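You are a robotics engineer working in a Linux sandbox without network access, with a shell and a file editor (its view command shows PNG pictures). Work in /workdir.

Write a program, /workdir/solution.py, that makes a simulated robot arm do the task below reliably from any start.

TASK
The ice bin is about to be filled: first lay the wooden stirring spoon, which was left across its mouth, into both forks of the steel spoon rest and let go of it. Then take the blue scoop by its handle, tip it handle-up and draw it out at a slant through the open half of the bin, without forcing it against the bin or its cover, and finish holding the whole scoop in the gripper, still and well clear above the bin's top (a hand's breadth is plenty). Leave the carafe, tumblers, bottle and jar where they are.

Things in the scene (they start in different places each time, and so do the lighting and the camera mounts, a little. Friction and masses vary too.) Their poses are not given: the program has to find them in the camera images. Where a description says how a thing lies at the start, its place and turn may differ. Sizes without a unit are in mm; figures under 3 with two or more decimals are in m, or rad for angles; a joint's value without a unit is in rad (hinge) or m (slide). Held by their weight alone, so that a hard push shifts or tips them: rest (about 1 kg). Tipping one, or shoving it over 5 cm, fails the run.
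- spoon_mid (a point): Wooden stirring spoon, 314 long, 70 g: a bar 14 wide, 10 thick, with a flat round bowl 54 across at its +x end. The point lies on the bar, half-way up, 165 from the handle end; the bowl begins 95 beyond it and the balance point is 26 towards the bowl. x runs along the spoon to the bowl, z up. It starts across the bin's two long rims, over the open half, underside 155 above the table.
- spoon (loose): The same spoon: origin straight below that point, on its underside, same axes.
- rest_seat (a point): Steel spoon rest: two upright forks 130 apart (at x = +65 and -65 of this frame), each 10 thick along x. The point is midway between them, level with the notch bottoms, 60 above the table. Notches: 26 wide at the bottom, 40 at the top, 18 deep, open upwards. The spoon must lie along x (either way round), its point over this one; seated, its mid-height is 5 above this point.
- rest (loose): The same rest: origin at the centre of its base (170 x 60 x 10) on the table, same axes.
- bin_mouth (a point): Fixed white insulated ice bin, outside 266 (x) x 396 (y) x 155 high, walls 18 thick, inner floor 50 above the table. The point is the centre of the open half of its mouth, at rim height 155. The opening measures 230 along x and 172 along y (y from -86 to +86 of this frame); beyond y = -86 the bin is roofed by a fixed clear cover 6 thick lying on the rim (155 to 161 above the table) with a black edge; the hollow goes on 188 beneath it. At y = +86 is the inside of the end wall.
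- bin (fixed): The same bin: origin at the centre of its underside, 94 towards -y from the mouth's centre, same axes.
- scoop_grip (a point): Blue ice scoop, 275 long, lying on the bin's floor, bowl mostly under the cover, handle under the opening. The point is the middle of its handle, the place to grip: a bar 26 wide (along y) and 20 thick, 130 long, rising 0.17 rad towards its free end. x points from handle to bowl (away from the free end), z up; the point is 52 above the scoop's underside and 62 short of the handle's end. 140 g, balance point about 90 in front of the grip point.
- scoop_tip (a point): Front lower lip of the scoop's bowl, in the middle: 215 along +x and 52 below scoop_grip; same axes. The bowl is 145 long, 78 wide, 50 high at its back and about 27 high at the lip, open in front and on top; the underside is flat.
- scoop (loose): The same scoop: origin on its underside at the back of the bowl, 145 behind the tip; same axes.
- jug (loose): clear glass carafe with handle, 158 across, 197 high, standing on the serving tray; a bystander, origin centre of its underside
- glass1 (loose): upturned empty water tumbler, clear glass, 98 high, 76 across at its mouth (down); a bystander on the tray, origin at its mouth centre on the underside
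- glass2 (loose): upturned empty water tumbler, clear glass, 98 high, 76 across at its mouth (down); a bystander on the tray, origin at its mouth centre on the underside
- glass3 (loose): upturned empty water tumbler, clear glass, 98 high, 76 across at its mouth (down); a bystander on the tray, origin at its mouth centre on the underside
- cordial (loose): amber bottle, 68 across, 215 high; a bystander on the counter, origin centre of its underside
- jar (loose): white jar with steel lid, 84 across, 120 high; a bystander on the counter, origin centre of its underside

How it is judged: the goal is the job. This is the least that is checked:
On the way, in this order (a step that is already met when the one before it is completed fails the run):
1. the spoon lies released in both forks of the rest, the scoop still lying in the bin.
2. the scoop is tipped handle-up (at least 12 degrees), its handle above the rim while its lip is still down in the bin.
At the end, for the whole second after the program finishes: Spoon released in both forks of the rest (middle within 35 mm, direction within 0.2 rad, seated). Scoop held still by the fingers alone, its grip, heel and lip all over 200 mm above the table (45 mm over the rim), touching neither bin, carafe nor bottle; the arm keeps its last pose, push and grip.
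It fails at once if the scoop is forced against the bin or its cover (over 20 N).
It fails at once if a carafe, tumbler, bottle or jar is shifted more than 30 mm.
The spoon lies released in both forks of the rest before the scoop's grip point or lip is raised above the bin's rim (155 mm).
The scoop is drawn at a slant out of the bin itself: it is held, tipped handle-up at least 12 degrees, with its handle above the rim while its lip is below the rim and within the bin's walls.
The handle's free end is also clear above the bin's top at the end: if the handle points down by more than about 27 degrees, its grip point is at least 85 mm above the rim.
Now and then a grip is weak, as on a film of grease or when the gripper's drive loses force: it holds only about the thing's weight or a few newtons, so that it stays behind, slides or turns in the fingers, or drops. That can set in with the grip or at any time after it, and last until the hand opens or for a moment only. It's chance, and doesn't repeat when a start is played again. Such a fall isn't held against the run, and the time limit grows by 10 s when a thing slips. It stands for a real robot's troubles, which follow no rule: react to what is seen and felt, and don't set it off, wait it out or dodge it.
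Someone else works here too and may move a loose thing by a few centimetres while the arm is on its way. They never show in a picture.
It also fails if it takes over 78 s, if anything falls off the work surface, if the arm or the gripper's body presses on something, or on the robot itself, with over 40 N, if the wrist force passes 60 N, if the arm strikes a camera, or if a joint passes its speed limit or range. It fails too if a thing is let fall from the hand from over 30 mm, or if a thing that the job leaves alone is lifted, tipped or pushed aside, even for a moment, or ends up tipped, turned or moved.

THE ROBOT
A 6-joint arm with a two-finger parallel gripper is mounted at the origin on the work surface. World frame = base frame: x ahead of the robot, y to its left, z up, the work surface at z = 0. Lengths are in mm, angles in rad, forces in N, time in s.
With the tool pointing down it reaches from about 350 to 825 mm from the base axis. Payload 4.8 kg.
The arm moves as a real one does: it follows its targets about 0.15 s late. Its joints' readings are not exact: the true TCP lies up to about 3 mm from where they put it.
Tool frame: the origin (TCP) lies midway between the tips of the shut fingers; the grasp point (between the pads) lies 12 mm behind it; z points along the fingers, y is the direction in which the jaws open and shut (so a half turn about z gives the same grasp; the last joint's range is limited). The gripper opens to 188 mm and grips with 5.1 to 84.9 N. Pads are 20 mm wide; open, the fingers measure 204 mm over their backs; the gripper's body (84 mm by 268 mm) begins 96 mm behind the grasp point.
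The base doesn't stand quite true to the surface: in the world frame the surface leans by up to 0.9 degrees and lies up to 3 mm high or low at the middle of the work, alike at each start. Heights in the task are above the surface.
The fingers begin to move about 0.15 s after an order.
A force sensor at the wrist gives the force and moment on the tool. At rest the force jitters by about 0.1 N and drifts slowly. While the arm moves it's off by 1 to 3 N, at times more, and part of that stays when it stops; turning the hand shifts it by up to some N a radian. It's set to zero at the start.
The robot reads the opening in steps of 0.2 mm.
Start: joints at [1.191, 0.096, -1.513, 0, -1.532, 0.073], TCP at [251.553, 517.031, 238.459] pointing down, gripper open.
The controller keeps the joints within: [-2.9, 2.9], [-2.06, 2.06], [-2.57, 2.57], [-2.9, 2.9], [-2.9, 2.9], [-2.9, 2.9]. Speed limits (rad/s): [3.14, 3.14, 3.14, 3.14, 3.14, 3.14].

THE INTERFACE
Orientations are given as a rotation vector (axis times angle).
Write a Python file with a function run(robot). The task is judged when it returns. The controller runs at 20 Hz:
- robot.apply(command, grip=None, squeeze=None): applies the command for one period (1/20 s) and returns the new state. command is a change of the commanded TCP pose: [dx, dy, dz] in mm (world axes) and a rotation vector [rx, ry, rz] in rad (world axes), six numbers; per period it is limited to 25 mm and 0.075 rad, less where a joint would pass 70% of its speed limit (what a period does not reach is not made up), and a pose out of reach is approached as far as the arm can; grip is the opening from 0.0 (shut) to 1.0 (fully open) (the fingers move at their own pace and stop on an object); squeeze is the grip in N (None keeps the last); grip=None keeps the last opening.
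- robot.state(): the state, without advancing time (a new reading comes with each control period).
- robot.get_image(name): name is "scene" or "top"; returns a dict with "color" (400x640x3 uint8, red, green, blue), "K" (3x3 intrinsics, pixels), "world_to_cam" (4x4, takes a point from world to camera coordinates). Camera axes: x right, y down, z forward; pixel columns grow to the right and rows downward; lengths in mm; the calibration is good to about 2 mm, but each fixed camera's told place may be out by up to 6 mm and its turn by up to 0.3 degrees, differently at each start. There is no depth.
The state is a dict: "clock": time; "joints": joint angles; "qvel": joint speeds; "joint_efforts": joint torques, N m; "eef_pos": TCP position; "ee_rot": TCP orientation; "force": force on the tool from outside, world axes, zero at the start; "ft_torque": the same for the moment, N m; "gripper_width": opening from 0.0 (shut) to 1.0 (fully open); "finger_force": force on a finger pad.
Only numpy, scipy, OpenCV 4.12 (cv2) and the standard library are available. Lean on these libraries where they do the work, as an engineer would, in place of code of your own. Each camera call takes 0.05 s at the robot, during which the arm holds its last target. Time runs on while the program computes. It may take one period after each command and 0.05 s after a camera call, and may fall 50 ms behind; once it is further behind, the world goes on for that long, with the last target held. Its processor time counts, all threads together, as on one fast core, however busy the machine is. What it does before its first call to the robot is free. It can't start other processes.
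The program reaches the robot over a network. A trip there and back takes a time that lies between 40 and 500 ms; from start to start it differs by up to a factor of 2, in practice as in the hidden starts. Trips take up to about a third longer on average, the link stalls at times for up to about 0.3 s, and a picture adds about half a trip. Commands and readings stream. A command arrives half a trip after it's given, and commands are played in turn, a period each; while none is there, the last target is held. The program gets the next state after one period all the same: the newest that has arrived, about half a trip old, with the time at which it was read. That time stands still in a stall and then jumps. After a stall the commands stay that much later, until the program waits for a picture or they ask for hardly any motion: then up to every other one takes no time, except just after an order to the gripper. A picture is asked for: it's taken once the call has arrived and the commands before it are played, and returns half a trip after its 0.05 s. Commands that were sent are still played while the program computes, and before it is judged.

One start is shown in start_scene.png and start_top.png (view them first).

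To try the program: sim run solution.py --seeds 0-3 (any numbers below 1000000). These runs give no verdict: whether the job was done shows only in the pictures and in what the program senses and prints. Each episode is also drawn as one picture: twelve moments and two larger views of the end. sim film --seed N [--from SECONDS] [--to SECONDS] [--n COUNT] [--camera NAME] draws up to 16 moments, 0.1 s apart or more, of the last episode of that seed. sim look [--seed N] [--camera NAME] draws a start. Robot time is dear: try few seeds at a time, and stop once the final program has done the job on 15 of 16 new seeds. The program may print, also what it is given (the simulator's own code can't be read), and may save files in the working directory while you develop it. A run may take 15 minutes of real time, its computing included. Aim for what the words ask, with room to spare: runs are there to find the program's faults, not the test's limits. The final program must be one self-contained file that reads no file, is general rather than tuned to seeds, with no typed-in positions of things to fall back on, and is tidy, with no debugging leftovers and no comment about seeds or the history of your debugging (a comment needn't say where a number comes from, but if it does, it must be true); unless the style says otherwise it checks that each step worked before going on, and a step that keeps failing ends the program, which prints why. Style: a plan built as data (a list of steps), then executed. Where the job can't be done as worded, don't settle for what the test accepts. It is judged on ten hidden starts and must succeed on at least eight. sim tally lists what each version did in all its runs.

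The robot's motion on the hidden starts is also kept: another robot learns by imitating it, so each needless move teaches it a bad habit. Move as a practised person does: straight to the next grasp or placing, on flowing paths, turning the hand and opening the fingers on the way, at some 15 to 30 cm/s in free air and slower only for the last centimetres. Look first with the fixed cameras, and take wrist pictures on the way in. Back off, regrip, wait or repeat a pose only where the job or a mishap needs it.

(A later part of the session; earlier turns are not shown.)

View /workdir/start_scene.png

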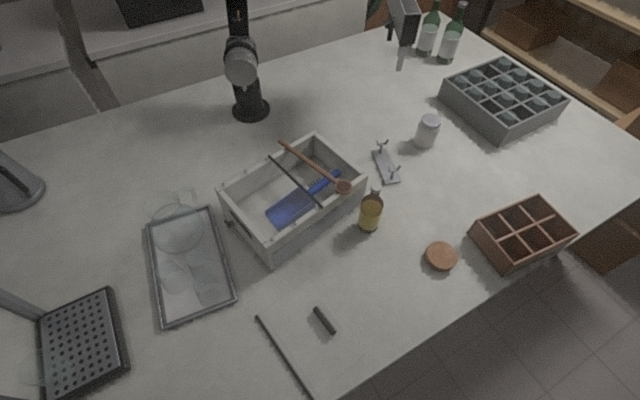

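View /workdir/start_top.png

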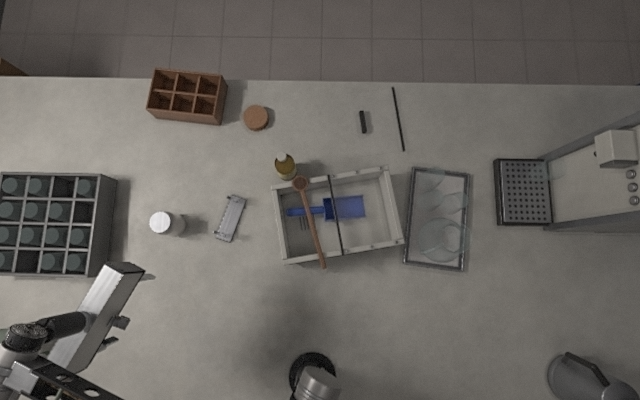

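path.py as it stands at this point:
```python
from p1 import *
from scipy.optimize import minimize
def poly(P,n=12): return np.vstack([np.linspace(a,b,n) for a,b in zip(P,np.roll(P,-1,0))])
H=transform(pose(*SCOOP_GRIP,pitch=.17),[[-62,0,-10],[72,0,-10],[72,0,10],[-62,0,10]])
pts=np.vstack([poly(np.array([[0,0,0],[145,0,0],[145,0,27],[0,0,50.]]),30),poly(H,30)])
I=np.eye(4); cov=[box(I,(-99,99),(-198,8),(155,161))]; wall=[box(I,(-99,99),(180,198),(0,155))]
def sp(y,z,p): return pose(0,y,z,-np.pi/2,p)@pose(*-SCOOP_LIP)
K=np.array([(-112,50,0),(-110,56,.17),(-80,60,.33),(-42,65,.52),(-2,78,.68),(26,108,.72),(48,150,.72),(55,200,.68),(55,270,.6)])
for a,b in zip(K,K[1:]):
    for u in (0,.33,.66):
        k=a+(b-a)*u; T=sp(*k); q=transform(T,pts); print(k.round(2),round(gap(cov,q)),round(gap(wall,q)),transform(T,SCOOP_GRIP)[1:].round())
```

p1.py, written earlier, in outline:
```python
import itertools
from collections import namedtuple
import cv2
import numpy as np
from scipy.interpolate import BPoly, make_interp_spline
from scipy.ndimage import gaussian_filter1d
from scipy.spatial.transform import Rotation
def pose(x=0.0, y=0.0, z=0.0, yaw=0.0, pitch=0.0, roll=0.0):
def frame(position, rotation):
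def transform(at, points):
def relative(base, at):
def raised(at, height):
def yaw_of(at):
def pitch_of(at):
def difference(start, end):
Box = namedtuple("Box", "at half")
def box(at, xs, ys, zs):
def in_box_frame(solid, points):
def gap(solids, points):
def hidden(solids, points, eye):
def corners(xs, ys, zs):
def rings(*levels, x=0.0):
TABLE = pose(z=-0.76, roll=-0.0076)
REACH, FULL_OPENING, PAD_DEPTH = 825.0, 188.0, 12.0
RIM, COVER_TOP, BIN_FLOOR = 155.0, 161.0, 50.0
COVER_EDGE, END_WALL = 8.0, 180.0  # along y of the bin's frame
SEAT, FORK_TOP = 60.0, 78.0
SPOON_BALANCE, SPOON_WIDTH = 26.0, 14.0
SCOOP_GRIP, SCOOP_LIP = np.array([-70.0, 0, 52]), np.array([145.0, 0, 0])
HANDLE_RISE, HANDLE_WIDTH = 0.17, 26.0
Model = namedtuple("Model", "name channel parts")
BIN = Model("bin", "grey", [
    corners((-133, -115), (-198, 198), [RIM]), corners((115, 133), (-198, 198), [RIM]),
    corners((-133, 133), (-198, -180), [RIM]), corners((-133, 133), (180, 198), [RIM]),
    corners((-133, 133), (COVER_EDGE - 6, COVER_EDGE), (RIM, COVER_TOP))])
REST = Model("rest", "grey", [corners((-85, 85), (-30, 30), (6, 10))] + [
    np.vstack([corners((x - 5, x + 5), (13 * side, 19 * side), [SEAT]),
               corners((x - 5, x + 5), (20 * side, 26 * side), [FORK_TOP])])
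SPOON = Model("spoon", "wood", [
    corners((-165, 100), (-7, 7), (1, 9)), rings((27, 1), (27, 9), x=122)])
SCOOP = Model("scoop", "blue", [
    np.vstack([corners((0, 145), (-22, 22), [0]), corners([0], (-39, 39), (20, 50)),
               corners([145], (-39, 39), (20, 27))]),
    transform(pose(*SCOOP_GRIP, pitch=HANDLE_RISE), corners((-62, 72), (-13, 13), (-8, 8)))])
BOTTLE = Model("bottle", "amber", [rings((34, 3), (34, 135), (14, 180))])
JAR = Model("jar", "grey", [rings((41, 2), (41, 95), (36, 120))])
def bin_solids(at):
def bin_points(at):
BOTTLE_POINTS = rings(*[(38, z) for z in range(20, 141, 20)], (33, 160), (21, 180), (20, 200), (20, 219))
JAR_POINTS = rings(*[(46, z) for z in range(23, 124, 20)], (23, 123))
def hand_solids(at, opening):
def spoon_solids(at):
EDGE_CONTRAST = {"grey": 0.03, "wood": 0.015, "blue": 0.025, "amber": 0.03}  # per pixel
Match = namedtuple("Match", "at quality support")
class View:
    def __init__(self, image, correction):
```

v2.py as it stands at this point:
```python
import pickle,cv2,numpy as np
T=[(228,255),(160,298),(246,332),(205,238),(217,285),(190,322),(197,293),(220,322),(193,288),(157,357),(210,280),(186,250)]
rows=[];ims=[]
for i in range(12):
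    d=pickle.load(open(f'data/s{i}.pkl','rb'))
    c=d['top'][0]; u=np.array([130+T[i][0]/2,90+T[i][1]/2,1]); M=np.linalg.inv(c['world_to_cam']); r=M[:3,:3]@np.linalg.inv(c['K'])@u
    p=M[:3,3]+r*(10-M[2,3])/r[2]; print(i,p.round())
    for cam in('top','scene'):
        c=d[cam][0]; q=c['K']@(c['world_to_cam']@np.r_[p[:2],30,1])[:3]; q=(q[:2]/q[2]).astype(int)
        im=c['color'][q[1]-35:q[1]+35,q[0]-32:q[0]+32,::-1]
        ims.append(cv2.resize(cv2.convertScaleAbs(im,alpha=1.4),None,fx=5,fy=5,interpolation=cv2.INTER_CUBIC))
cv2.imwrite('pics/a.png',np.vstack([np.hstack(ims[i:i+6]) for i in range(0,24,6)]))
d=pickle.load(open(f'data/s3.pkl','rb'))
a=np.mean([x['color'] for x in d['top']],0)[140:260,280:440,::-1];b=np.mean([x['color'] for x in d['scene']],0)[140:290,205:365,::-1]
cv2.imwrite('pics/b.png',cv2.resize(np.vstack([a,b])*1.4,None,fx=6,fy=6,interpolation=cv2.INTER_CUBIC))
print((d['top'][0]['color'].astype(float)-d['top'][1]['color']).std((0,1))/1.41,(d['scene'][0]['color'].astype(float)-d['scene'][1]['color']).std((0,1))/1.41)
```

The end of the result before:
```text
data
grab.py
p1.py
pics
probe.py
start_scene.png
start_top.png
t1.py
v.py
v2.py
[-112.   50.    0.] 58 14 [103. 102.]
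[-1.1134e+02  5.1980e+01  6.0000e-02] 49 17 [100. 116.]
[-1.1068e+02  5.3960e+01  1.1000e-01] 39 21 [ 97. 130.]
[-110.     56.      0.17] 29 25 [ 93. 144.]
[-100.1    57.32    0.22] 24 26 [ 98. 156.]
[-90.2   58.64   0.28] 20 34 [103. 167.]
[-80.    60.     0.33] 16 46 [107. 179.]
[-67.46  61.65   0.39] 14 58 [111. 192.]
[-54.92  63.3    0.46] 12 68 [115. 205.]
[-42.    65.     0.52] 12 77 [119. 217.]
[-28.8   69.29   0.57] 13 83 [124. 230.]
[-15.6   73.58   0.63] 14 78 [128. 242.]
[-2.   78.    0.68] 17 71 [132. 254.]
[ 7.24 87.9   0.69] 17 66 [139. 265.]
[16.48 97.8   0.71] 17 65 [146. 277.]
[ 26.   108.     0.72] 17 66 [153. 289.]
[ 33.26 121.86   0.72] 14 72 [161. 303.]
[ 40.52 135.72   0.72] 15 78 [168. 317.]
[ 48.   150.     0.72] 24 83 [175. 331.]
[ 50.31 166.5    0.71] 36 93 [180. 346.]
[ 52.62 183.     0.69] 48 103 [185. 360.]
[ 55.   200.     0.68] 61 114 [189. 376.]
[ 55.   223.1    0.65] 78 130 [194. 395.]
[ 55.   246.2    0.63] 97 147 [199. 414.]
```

```bash
cd /workdir; sed -i 's/^K=.*/K=np.array([(-112,50,0),(-112,56,.16),(-88,58,.27),(-48,60,.38),(-8,63,.50),(32,74,.61),(58,108,.65),(72,155,.65),(72,270,.6)])/' path.py; python3 path.py; grep -n "^def \|^class " p1.py | tail -8
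```

```text
[-112.   50.    0.] 58 14 [103. 102.]
[-1.120e+02  5.198e+01  5.000e-02] 49 17 [100. 115.]
[-1.120e+02  5.396e+01  1.100e-01] 40 21 [ 96. 128.]
[-112.     56.      0.16] 30 26 [ 92. 142.]
[-104.08   56.66    0.2 ] 27 23 [ 97. 150.]
[-96.16  57.32   0.23] 24 25 [101. 157.]
[-88.    58.     0.27] 22 31 [105. 165.]
[-74.8   58.66   0.31] 23 36 [115. 173.]
[-61.6   59.32   0.34] 24 40 [123. 181.]
[-48.    60.     0.38] 26 43 [132. 188.]
[-34.8   60.99   0.42] 29 46 [140. 196.]
[-21.6   61.98   0.46] 32 48 [148. 204.]
[-8.  63.   0.5] 36 50 [156. 212.]
[ 5.2  66.63  0.54] 40 50 [163. 221.]
[18.4  70.26  0.57] 43 40 [171. 230.]
[32.   74.    0.61] 48 29 [178. 240.]
[40.58 85.22  0.62] 46 26 [185. 253.]
[49.16 96.44  0.64] 44 31 [191. 266.]
[ 58.   108.     0.65] 42 36 [198. 280.]
[ 62.62 123.51   0.65] 40 46 [202. 295.]
[ 67.24 139.02   0.65] 43 56 [207. 311.]
[ 72.   155.     0.65] 50 65 [212. 327.]
[ 72.   192.95   0.63] 70 95 [214. 362.]
[ 72.   230.9    0.62] 95 124 [217. 398.]
300:def edge_directions(dx, dy, contrast):
306:def nearest_edges(model, view, points, normals, window):
322:def refine(model, views, at, solids=(), freedom=(1, 1, 0, 0, 0, 1), windows=(3, 2.5, 2, 2)):
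351:def best_match(model, views, guesses, solids=(), **options):
356:def silhouette(model, at, view, corner, shape):
365:def best_covering(model, views, masks, guesses, count):
377:def blob_ends(view, mask):
390:def poses_between(model, view, ends, rolls):
```

```bash
cd /workdir; cat > p2.py <<'E'


# -------------------------------------------------------------------- motion

PERIOD = 0.05
FREE_SPEED, NEAR_SPEED, TOUCH_SPEED, TURN_SPEED = 270.0, 110.0, 45.0, 1.1  # per second
HAND_TO_TOOL = pose(roll=np.pi)


class StepFailed(Exception):
    """A step's check showed that it did not work."""


def require(condition, complaint):
    if not condition:
        raise StepFailed(complaint)


def trajectory(start, waypoints, blend):
    """One pose per period through (pose, speed) waypoints, smoothed over `blend` seconds."""
    knots = np.array([np.zeros(6)] + [np.concatenate(difference(start, at)) for at, _ in waypoints])
    legs = np.diff(knots, axis=0)
    durations = np.maximum(np.linalg.norm(legs[:, :3], axis=1) / [speed for _, speed in waypoints],
                           np.linalg.norm(legs[:, 3:], axis=1) / TURN_SPEED)
    times = np.append(0, np.cumsum(durations + 1e-4))
    ticks = np.arange(-2 * blend, times[-1] + 2 * blend + PERIOD, PERIOD)
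    path = make_interp_spline(times, knots, k=1)(np.clip(ticks, 0, times[-1]))
    path = gaussian_filter1d(path, blend / PERIOD, axis=0, mode="nearest", truncate=2)
    origin = Rotation.from_matrix(start[:3, :3])
    return [frame(start[:3, 3] + row[:3], Rotation.from_rotvec(row[3:]) * origin) for row in path]


def arc(start, goal, height):
    """Poses on a curve that leaves upwards, bulges towards a height and arrives from above."""
    shift, turn = difference(start, goal)
    controls = [[[0, start[2, 3]]], [[0, height]], [[1, height]], [[1, goal[2, 3]]]]
    origin = Rotation.from_matrix(start[:3, :3])
    return [frame([*(start[:2, 3] + share * shift[:2]), z], Rotation.from_rotvec(share * turn) * origin)
            for share, z in BPoly(controls, [0, 1])(np.linspace(0, 1, 21))]


class Arm:
    """The robot, commanded by hand poses in the table frame."""

    def __init__(self, robot):
        self.robot = robot
        self.state = robot.apply(np.zeros(6))
        self.target = self.hand

    @property
    def hand(self):
        tool = frame(self.state["eef_pos"], Rotation.from_rotvec(self.state["ee_rot"]))
        return relative(TABLE, tool @ HAND_TO_TOOL)

    @property
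    def opening(self):
        return self.state["gripper_width"] * FULL_OPENING

    @property
    def force(self):
        return np.array(self.state["force"])

    def picture(self, camera):
        image = self.robot.get_image(camera)
        self.state = self.robot.state()
        return image

    def command(self, target, opening=None, squeeze=None):
        """Spend one period on the way to a pose, within the controller's limits on a step."""
        world = TABLE @ self.target
        shift, turn = difference(world, TABLE @ target)
        share = 1 / max(1, np.linalg.norm(shift) / 24, np.linalg.norm(turn) / 0.07)
        grip = None if opening is None else opening / FULL_OPENING
        self.state = self.robot.apply(share * np.concatenate([shift, turn]), grip=grip, squeeze=squeeze)
        turned = Rotation.from_rotvec(share * turn) * Rotation.from_matrix(world[:3, :3])
        self.target = relative(TABLE, frame(world[:3, 3] + share * shift, turned))

    def move(self, waypoints, opening=None, force_limit=15.0, watch=None, blend=0.1):
        """Follow the waypoints. Give way and fail on meeting resistance, or if `watch` objects."""
        free = self.force
        for target in trajectory(self.target, waypoints, blend):
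            self.command(target, opening)
            opening = None
            push = np.linalg.norm(self.force - free)
            if push > force_limit:
                touched = self.hand
                for _ in range(6):
                    self.command(touched)
                raise StepFailed(f"the hand met a resistance of {push:.0f} N")
            if watch:
                watch()

    def close(self, squeeze):
        """Shut the fingers and wait until they have stopped."""
        self.command(self.target, 0.0, squeeze)
        first, readings = self.opening, {}
        for _ in range(40):
            self.command(self.target)
            readings[self.state["clock"]] = self.opening
            latest = list(readings.values())[-3:]
            if len(latest) == 3 and np.ptp(latest) < 0.5 and self.opening < first - 2:
                break

    def release(self, opening):
        """Open the fingers and wait until they have let go."""
        loose = min(self.opening + 8, opening - 2)
        self.command(self.target, opening)
        for _ in range(40):
            if self.opening > loose:
                return
            self.command(self.target)
        raise StepFailed("the fingers did not open")
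E
cat > logger.py <<'E'


import pickle as _pk, time as _t, traceback as _tb
_run = run
class _Rec:
    def __init__(s, r): s.r=r; s.log=[]; s.ims=[]; s.notes=[]; s.step=''; s.n=0
    def apply(s, c, grip=None, squeeze=None):
        s.n+=1; grip,squeeze=_inject(s,grip,squeeze)
        st=s.r.apply(c,grip=grip,squeeze=squeeze); s.log.append((s.step,np.array(c),grip,st)); return st
    def state(s): return s.r.state()
    def get_image(s,n):
        im=s.r.get_image(n); s.ims.append((s.step,n,im,s.r.state())); return im
def _inject(s,grip,squeeze): return grip,squeeze
def _S(a): return f"({a[0,3]:.1f} {a[1,3]:.1f} {a[2,3]:.1f} y{yaw_of(a):.2f} p{pitch_of(a):.2f} r{np.arctan2(a[2,1],a[2,2]):.2f})"
def run(robot):
    global best_match
    R=_Rec(robot); bm=best_match
    def best_match(model,views,guesses,solids=(),**k):
        m=bm(model,views,guesses,solids,**k); R.notes.append((len(R.ims),model.name,m.at,[v.extrinsics for v in views],[tuple(b) for b in solids]))
        print(f"      {model.name} {_S(m.at)} q{m.quality:.2f} n{m.support:.0f}"); return m
    def wrap(st):
        def f(job):
            R.step=st.name; R.n=0; print(f"{robot.state()['clock']:.1f} {st.name} hand{_S(job.arm.hand)} w{job.arm.opening:.1f}"); return st.action(job)
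        return st._replace(action=f)
    PLAN[:]=[wrap(s) for s in PLAN]
    name='data/r_%d.pkl'%(_t.time_ns()//1000%10**10); print('LOG',name)
    try: _run(R)
    finally: _pk.dump((R.log,R.ims,R.notes),open(name,'wb'))
E
cat > go.sh <<'E'
#!/bin/bash
# usage: go.sh seeds [injection file]
cd /workdir; cat p1.py p2.py p3.py > solution.py; cat solution.py logger.py $2 > dev.py
sim run dev.py --seeds $1 | tee last.txt
awk '/^seed [0-9]+:/{s=$2; sub(":","",s)} /LOG/{print "mv",$2,"data/run"s".pkl"}' last.txt | sh
E
chmod +x go.sh
cat > show.py <<'E'
from p1 import *
import pickle,sys
out=[]
for seed in sys.argv[1].split(','):
  log,ims,notes=pickle.load(open(f'data/run{seed}.pkl','rb'))
  for i,(step,n,im,st) in enumerate(ims):
    if len(sys.argv)>2 and not any(a in step for a in sys.argv[2:]): continue
    v=View(im,np.eye(4)); x0,y0=(110,80) if n=='top' else (180,30); k=2
    c=cv2.resize(cv2.convertScaleAbs(v.colour[y0:y0+230,x0:x0+290,::-1],alpha=1.3),None,fx=k,fy=k,interpolation=cv2.INTER_CUBIC)
    for j,name,at,ex,so in notes:
        if j in(i+1,i+2) and ims[j-1][3]['clock']-st['clock']<.7:
            for e in ex:
                if np.abs(e-v.extrinsics).max()<40:
                    v.extrinsics=e; v.correct(np.eye(4))
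                    for q in v.project(outline(globals()[name.upper()],at,v,[Box(*b) for b in so])[0])[::2]: cv2.circle(c,tuple(np.rint(((q-[x0,y0]+.5)*k-.5)*16).astype(int)),8,(0,255,0),-1,shift=4)
    cv2.putText(c,f"{seed} {st['clock']:.1f} {step}",(5,18),0,.6,(0,255,255),2); out.append(c)
while len(out)%3: out.append(out[0]*0)
cv2.imwrite('pics/a.png',np.vstack([np.hstack(out[i:i+3]) for i in range(0,len(out),3)]))
E
```

```bash
cd /workdir; cat > p3.py <<'E'


# ---------------------------------------------------- what is known of the scene

CAMERAS = ("top", "scene")
ANY_POSE = (1, 1, 1, 1, 1, 1)
NO_ROLL = (1, 1, 1, 0, 1, 1)


def convincing(match):
    return match.quality > 0.45 and match.support > 35


def accept(model, match):
    require(convincing(match), f"the {model.name} cannot be made out in the pictures")
    return match.at


class Job:
    """The arm, the latest pictures and the poses found in them."""

    def __init__(self, robot):
        self.arm = Arm(robot)
        self.corrections = [np.eye(4) for _ in CAMERAS]
        self.views, self.other_wood = [], []
        self.bin = self.rest = self.spoon = self.scoop = self.bottle = self.jar = None
        self.grasp = None  # the hand's pose in the frame of the thing it takes

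    def look(self):
        self.views = [View(self.arm.picture(camera), correction)
                      for camera, correction in zip(CAMERAS, self.corrections)]

    def occluders(self):
        solids = bin_solids(self.bin) + hand_solids(self.arm.hand, self.arm.opening)
        for at, half, height in ((self.bottle, 30, 165), (self.bottle, 15, 215), (self.jar, 37, 120)):
            if at is not None:
                solids.append(box(at, (-half, half), (-half, half), (0, height)))
        return solids

    def bystanders(self):
        return np.vstack([transform(at, points) for at, points
                          in ((self.bottle, BOTTLE_POINTS), (self.jar, JAR_POINTS)) if at is not None])

    def obstacles(self):
        forks = transform(self.rest, corners((-65, 65), (-26, 26), (10, 45, FORK_TOP)))
        return np.vstack([bin_points(self.bin), self.bystanders(), forks])

    def track(self, model, at):
        """Find a thing again that may have been slid a few centimetres."""
        solids = self.occluders()
        guesses = search(model, self.views, at, 64, np.linspace(-0.36, 0.36, 13), solids, count=2)
        return best_match(model, self.views, [at] + guesses, solids)

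    def find_fallen(self, model):
        """Find the spoon or the scoop by its colour, however it lies."""
        masks = self.masks(model)
        ends = blob_ends(self.views[0], masks[0])
        require(ends is not None, f"the {model.name} is nowhere in sight")
        rolls, freedom = ([0], NO_ROLL) if model is SPOON else (np.arange(4) * np.pi / 2, ANY_POSE)
        guesses = [at for pair in (ends, ends[::-1]) for at in poses_between(model, self.views[0], pair, rolls)]
        require(guesses, f"nothing in sight has the size of the {model.name}")
        guesses = best_covering(model, self.views, masks, guesses, 6)
        return best_match(model, self.views, guesses, self.occluders(), freedom=freedom,
                          windows=(7, 5, 4, 3, 2, 2))

    def find_held(self, model):
        """Find a thing between the fingers, where it may have turned or slid."""
        pads = self.arm.hand @ pose(z=PAD_DEPTH)
        held = np.linalg.inv(self.grasp @ pose(z=PAD_DEPTH))
        guesses = [pads @ pose(pitch=turn) @ pose(x=slide) @ held
                   for turn in np.arange(-8, 15) / 10 for slide in (0, -20, 20, 40)]
        guesses = [pads @ held] + best_covering(model, self.views, self.masks(model), guesses, 1)
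        return best_match(model, self.views, guesses, self.occluders(), freedom=NO_ROLL,
                          windows=(5, 3, 2, 2))

    def masks(self, model):
        masks = [view.mask(model.channel) for view in self.views]
        if model is SPOON:
            return [cv2.subtract(mask, other) for mask, other in zip(masks, self.other_wood)]
        return masks

    def route(self, start, goal, with_spoon=False):
        """Waypoints on the lowest arc that keeps the hand and its load away from everything."""
        points = self.obstacles()

        def clearance(hand):
            load = spoon_solids(hand @ np.linalg.inv(self.grasp)) if with_spoon else []
            return gap(hand_solids(hand, SCOOP_OPENING) + load, points)

        ends = [(at[:3, 3], clearance(at) - 2) for at in (start, goal)]

        def wanted(hand):
            return min(25, *(room + 0.1 * np.linalg.norm(hand[:3, 3] - end) for end, room in ends))

        for bulge in range(10, 220, 25):
            path = arc(start, goal, max(start[2, 3], goal[2, 3]) + bulge)
            if all(clearance(hand) > wanted(hand) for hand in path[::-1]):
                break
        return [(hand, FREE_SPEED) for hand in path]


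# -------------------------------------------------------------------- survey

def survey(job):
    """Find everything from where the arm starts."""
    job.corrections = [np.eye(4) for _ in CAMERAS]
    job.look()
    job.arm.target = job.arm.hand
    top = job.views[0]
    ends = blob_ends(top, top.mask("blue"))
    require(ends is not None, "the scoop is nowhere in sight")
    handle, lip = top.on_plane(ends, BIN_FLOOR + 35)[:, :2]
    middle, heading = (handle + lip) / 2, np.arctan2(*(lip - handle)[::-1])
    find_bin(job, pose(*middle, yaw=heading + np.pi / 2))
    walls = bin_solids(job.bin)

    def find(model, around, span, turns, count=3, views=job.views):
        return best_match(model, job.views, search(model, views, around, span, turns, count=count), walls)

    job.scoop = accept(SCOOP, job.track(SCOOP, pose(*middle, BIN_FLOOR, heading)))
    across = np.linspace(-0.3, 0.3, 11)
    job.spoon = accept(SPOON, find(SPOON, job.bin @ pose(y=(COVER_EDGE + END_WALL) / 2, z=RIM), 88,
                                   np.append(across, across + np.pi), views=[top]))
    beyond_mouth = job.bin @ pose(y=END_WALL + 290)
    job.rest = accept(REST, find(REST, beyond_mouth, (300, 220), np.arange(-16, 16) / 10, 6, [top]))
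    job.bottle = accept(BOTTLE, find(BOTTLE, pose(*job.bin[:2, 3]), (340, 750), [0], 4))
    jar = find(JAR, beyond_mouth, (350, 260), [0], 5)
    job.jar = jar.at if convincing(jar) else None
    job.other_wood = []
    for view in job.views:
        wood = view.mask("wood")
        spoon = cv2.dilate(silhouette(SPOON, job.spoon, view, (0, 0), wood.shape), np.ones((7, 7)))
        job.other_wood.append(cv2.dilate(cv2.subtract(wood, spoon), np.ones((5, 5))))


def find_bin(job, guess):
    """Find the bin in each camera, and move both calibrations to agree on its mean pose."""
    seen = []
    for view, span, turns in zip(job.views, (80, 32), (np.linspace(-0.3, 0.3, 13), [0])):
        guess = accept(BIN, best_match(BIN, [view], search(BIN, [view], guess, span, turns, count=2)))
        seen.append(guess)
    shift, turn = difference(*seen)
    job.bin = pose(*(seen[0][:3, 3] + shift / 2), yaw=yaw_of(seen[0]) + turn[2] / 2)
    job.corrections = [at @ np.linalg.inv(job.bin) for at in seen]
    for view, correction in zip(job.views, job.corrections):
        view.correct(correction)


# ------------------------------------------------------------------ grasping

SPOON_OPENING, SCOOP_OPENING = 48.0, 64.0
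SPOON_SQUEEZE, SCOOP_SQUEEZE = 40.0, 75.0
HOVER = 40.0  # height over a grasp or a placing from which the last look is taken
MARGIN = 7.0  # clearance that is wanted at a grasp or a placing
HALF_TURN = pose(yaw=np.pi)


def roomy(options, clearance):
    """The first option that has enough clearance, or else the one that has most."""
    tried = []
    for option in options:
        tried.append((clearance(option), option))
        if tried[-1][0] >= MARGIN:
            break
    room, option = max(tried, key=lambda entry: round(entry[0]))
    require(room > 0, "there is no room for the hand")
    return option


def wrist_turn(hand):
    """How far the hand is turned from facing away from the base."""
    return abs(yaw_of(pose(yaw=-np.arctan2(hand[1, 3], hand[0, 3])) @ hand))


def easier_way_round(thing, grasp):
    return min(grasp, grasp @ HALF_TURN, key=lambda option: wrist_turn(thing @ option))


def reach(job, hand, opening):
    """Rise from wherever the hand is and travel to just above a grasp."""
    require(np.hypot(*hand[:2, 3]) < REACH - 20, "the grasp is out of reach")
    job.arm.move(job.route(job.arm.target, hand @ pose(z=HOVER)), opening)


def take(job, hand, opening, squeeze, width):
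    """Come down on a grasp, going sideways first if the thing was moved, and shut the fingers."""
    arm = job.arm
    arm.move([(hand @ pose(z=HOVER - 5), NEAR_SPEED), (hand @ pose(z=18), NEAR_SPEED), (hand, TOUCH_SPEED)],
             opening, force_limit=8, blend=0.075)
    arm.close(squeeze)
    require(abs(arm.opening - width) < 7, f"the fingers shut to {arm.opening:.0f} mm, not {width:.0f} mm")


def stand_back(job):
    """Let go and draw back towards the base, out of both cameras' way."""
    arm = job.arm
    opening = min(max(arm.opening, SPOON_OPENING), SCOOP_OPENING)
    arm.release(opening)
    clear = arm.target @ pose(z=HOVER)
    bearing = np.arctan2(job.rest[1, 3], job.rest[0, 3]) + 0.5
    aside = pose(yaw=bearing) @ pose(x=480, z=300)
    arm.move([(clear, NEAR_SPEED)] + job.route(clear, aside), force_limit=30)
    job.look()


# --------------------------------------------------------------------- spoon

def spoon_grasp(job):
    """A grasp near the balance point, leaning only as far as room here and at the rest demands."""
    points = job.obstacles()
    height = 5.0 if transform(job.spoon, [SPOON_BALANCE, 0, 0])[2] > 8 and not over_bin_floor(job) else 10.5
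    choices = sorted(itertools.product((0, 0.25, -0.25, 0.5, -0.5), (0, 0.2, -0.2, 0.4, -0.4), (0, -25, -50)),
                     key=lambda choice: abs(choice[0]) + 2 * abs(choice[1]) + abs(choice[2]) / 60)

    def clearance(grasp):
        here = gap(hand_solids(job.spoon @ grasp, SPOON_OPENING), points)
        if here < MARGIN:
            return here
        return min(here, first_enough(placing_room(job, grasp, points), placings(job, grasp)))

    return roomy((easier_way_round(job.spoon, pose(SPOON_BALANCE + along, 0, height, roll=roll)
                                   @ pose(pitch=pitch) @ pose(z=-9))
                  for pitch, roll, along in choices), clearance)


def first_enough(clearance, options):
    best = -np.inf
    for option in options:
        best = max(best, clearance(option))
        if best >= MARGIN:
            break
    return best


def over_bin_floor(job):
    return abs(transform(job.spoon, [SPOON_BALANCE, 0, 0])[2] - BIN_FLOOR) < 6


def placings(job, grasp):
    """Poses of the spoon in the forks, from centred and level to a little shifted or rolled."""
    seat = raised(job.rest, SEAT)
    seat = min(seat, seat @ HALF_TURN, key=lambda option: wrist_turn(option @ grasp))
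    choices = sorted(itertools.product((0, -7, 7, -14, 14, -20, -25), (0, 0.1, -0.1, 0.2, -0.2, 0.3, -0.3)),
                     key=lambda choice: abs(choice[0]) + 100 * abs(choice[1]))
    return (seat @ pose(x=shift, z=7 * abs(roll), roll=roll) for shift, roll in choices)


def placing_room(job, grasp, points):
    bystanders = job.bystanders()
    return lambda spoon: min(gap(hand_solids(spoon @ grasp, SPOON_OPENING), points),
                             gap(spoon_solids(spoon), bystanders))


def placing(job):
    """The hand's pose when the spoon lies in the forks."""
    return roomy(placings(job, job.grasp), placing_room(job, job.grasp, job.obstacles())) @ job.grasp


def spoon_seated(job):
    spoon = relative(raised(job.rest, SEAT), job.spoon)
    at_forks = transform(spoon, [[-65, 0, 0], [65, 0, 0]])
    return abs(spoon[0, 3]) < 31 and (np.abs(at_forks[:, 1:]) < (13, 10)).all()


def reach_spoon(job):
    reach(job, job.spoon @ spoon_grasp(job), SPOON_OPENING)


def grip_spoon(job):
    job.look()
    job.spoon = accept(SPOON, job.track(SPOON, job.spoon))
    job.grasp = spoon_grasp(job)
    take(job, job.spoon @ job.grasp, SPOON_OPENING, SPOON_SQUEEZE, SPOON_WIDTH)


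def carry_spoon(job):
    arm = job.arm
    lifted = raised(arm.target, 12)
    arm.move([(lifted, NEAR_SPEED)] + job.route(lifted, raised(placing(job), HOVER), with_spoon=True),
             watch=lambda: require(arm.opening > 5, "the spoon slipped out of the fingers"))


def lay_spoon(job):
    arm = job.arm
    job.look()
    rest = job.track(REST, job.rest)
    if convincing(rest):
        job.rest = rest.at
    job.grasp = relative(accept(SPOON, job.find_held(SPOON)), arm.hand)
    hand = placing(job)
    arm.move([(raised(hand, HOVER - 5), NEAR_SPEED), (raised(hand, 22), NEAR_SPEED), (hand, TOUCH_SPEED)],
             force_limit=6, blend=0.075)
    arm.release(SPOON_OPENING)
    job.spoon = hand @ np.linalg.inv(job.grasp)


def recover_spoon(job):
    stand_back(job)
    job.spoon = accept(SPOON, job.find_fallen(SPOON))
    return "reach for the scoop" if spoon_seated(job) else "reach for the spoon"


# --------------------------------------------------------------------- scoop

# The way out: y and z of the lip in the bin's frame, and the scoop's handle-up pitch.
WAY_OUT = [(-112, 56, 0.16), (-88, 58, 0.27), (-48, 60, 0.38), (-8, 63, 0.50),
           (32, 74, 0.61), (58, 108, 0.65), (72, 155, 0.65), (72, 270, 0.60)]


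def scoop_grasp(job):
    return easier_way_round(job.scoop, pose(*SCOOP_GRIP) @ pose(z=-PAD_DEPTH))


def reach_scoop(job):
    reach(job, job.scoop @ scoop_grasp(job), SCOOP_OPENING)


def check_spoon(job):
    job.look()
    job.spoon = accept(SPOON, best_match(SPOON, job.views, [job.spoon], job.occluders(), freedom=NO_ROLL))
    require(spoon_seated(job), "the spoon does not lie in both forks")


def grip_scoop(job):
    job.scoop = accept(SCOOP, job.track(SCOOP, job.scoop))
    job.grasp = scoop_grasp(job)
    take(job, job.scoop @ job.grasp, SCOOP_OPENING, SCOOP_SQUEEZE, HANDLE_WIDTH)


def draw_scoop(job):
    across = np.clip(transform(relative(job.bin, job.scoop), SCOOP_GRIP)[0], -45, 45)
    job.arm.move([(job.bin @ pose(across, y, z, -np.pi / 2, pitch) @ pose(*-SCOOP_LIP) @ job.grasp,
                   NEAR_SPEED if z < 100 else 170) for y, z, pitch in WAY_OUT], force_limit=10)


def check_scoop(job):
    job.look()
    job.scoop = accept(SCOOP, job.find_held(SCOOP))
    for _ in range(20):
        job.arm.command(job.arm.target)


# ---------------------------------------------------------------------- plan

Step = namedtuple("Step", "name action recovery")

PLAN = [
    Step("survey the scene", survey, None),
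    Step("reach for the spoon", reach_spoon, recover_spoon),
    Step("grip the spoon", grip_spoon, recover_spoon),
    Step("carry the spoon to the rest", carry_spoon, recover_spoon),
    Step("lay the spoon in the forks", lay_spoon, recover_spoon),
    Step("reach for the scoop", reach_scoop, recover_spoon),
    Step("check the spoon", check_spoon, recover_spoon),
    Step("grip the scoop", grip_scoop, None),
    Step("draw the scoop out", draw_scoop, None),
    Step("check the scoop", check_scoop, None),
]


def run(robot):
    job, index, names = Job(robot), 0, [step.name for step in PLAN]
    while index < len(PLAN):
        step = PLAN[index]
        try:
            step.action(job)
            index += 1
        except StepFailed as trouble:
            print(f"Could not {step.name}: {trouble}.")
            if not step.recovery:
                job.look()
                return
            index = names.index(step.recovery(job))
E
./go.sh 0-1
```

```text
seed 0: ran (2.66 s, 0.38 s of it while the program computed)
  peaks (forces smoothed over 0.04 s; joint_speed as a share of its limit): {'wrist_N': 0.03, 'joint_speed': 0.0}
  printed:
    LOG data/r_4970773238.pkl
    0.0 survey the scene hand(250.8 516.5 242.8 y1.12 p-0.01 r0.01) w188.0
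          bin (558.4 -107.2 0.0 y-0.20 p-0.00 r0.00) q0.87 n556
          bin (546.6 -105.6 0.0 y-0.20 p-0.00 r0.00) q0.85 n530
          scoop (582.0 -74.2 50.0 y-1.71 p-0.00 r0.00) q0.74 n190
          spoon (575.8 7.1 155.0 y-0.32 p-0.00 r0.00) q0.86 n230
          rest (456.7 361.4 0.0 y-0.33 p-0.00 r0.00) q0.82 n161
          bottle (590.6 35.1 0.0 y0.06 p-0.00 r0.00) q0.13 n15
    Could not survey the scene: the bottle cannot be made out in the pictures.
seed 1: ran (19.99 s, 0.69 s of it while the program computed)
  peaks (forces smoothed over 0.04 s; joint_speed as a share of its limit): {'wrist_N': 3.26, 'joint_speed': 0.28}
  printed:
    LOG data/r_4970773255.pkl
    0.0 survey the scene hand(250.8 516.5 242.8 y1.12 p-0.01 r0.01) w188.0
          bin (543.0 -45.4 0.0 y0.18 p-0.00 r0.00) q0.83 n515
          bin (547.2 -54.7 0.0 y0.18 p-0.00 r0.00) q0.78 n485
          scoop (527.6 -19.9 50.0 y-1.40 p-0.00 r0.00) q0.70 n182
          spoon (529.9 14.9 155.0 y0.19 p-0.00 r0.00) q0.92 n251
          rest (552.0 261.8 0.0 y-0.06 p-0.00 r0.00) q0.81 n145
          bottle (542.5 446.8 0.0 y0.08 p-0.00 r0.00) q0.76 n103
          jar (733.3 167.3 0.0 y0.24 p-0.00 r0.00) q0.92 n122
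    0.9 reach for the spoon hand(250.8 516.6 242.9 y1.12 p-0.01 r0.01) w188.0
    3.6 grip the spoon hand(546.6 27.2 202.9 y0.21 p0.00 r-0.01) w47.9
          spoon (529.8 15.0 155.0 y0.19 p-0.00 r0.00) q0.85 n119
    5.7 carry the spoon to the rest hand(556.1 18.7 151.3 y0.19 p0.00 r-0.00) w13.7
    7.6 lay the spoon in the forks hand(578.9 259.1 119.9 y-0.05 p-0.00 r-0.00) w13.7
          rest (542.8 262.1 0.0 y-0.04 p-0.00 r0.00) q0.70 n74
          spoon (554.6 268.4 91.8 y-0.08 p-0.07 r-0.00) q0.94 n123
    9.7 reach for the scoop hand(568.5 253.3 64.4 y-0.02 p0.07 r-0.00) w32.3
    11.6 check the spoon hand(519.5 60.2 156.3 y-1.34 p0.01 r-0.01) w64.0
          spoon (542.8 257.7 57.6 y-0.05 p-0.00 r0.00) q0.77 n156
    12.1 grip the scoop hand(517.0 48.4 131.7 y-1.40 p0.00 r-0.00) w64.0
          scoop (528.2 -19.1 50.0 y-1.41 p-0.00 r0.00) q0.74 n134
    13.8 draw the scoop out hand(517.8 48.2 90.3 y-1.41 p0.00 r-0.01) w25.6
    17.1 check the scoop hand(495.1 170.3 410.1 y-1.38 p0.61 r0.01) w25.6
          scoop (501.4 136.4 349.2 y-1.38 p0.63 r0.00) q0.66 n111
seed 0 drawn, picture: /workdir/pics/film_15_0.png
seed 1 drawn, picture: /workdir/pics/film_15_1.png
2 run
```

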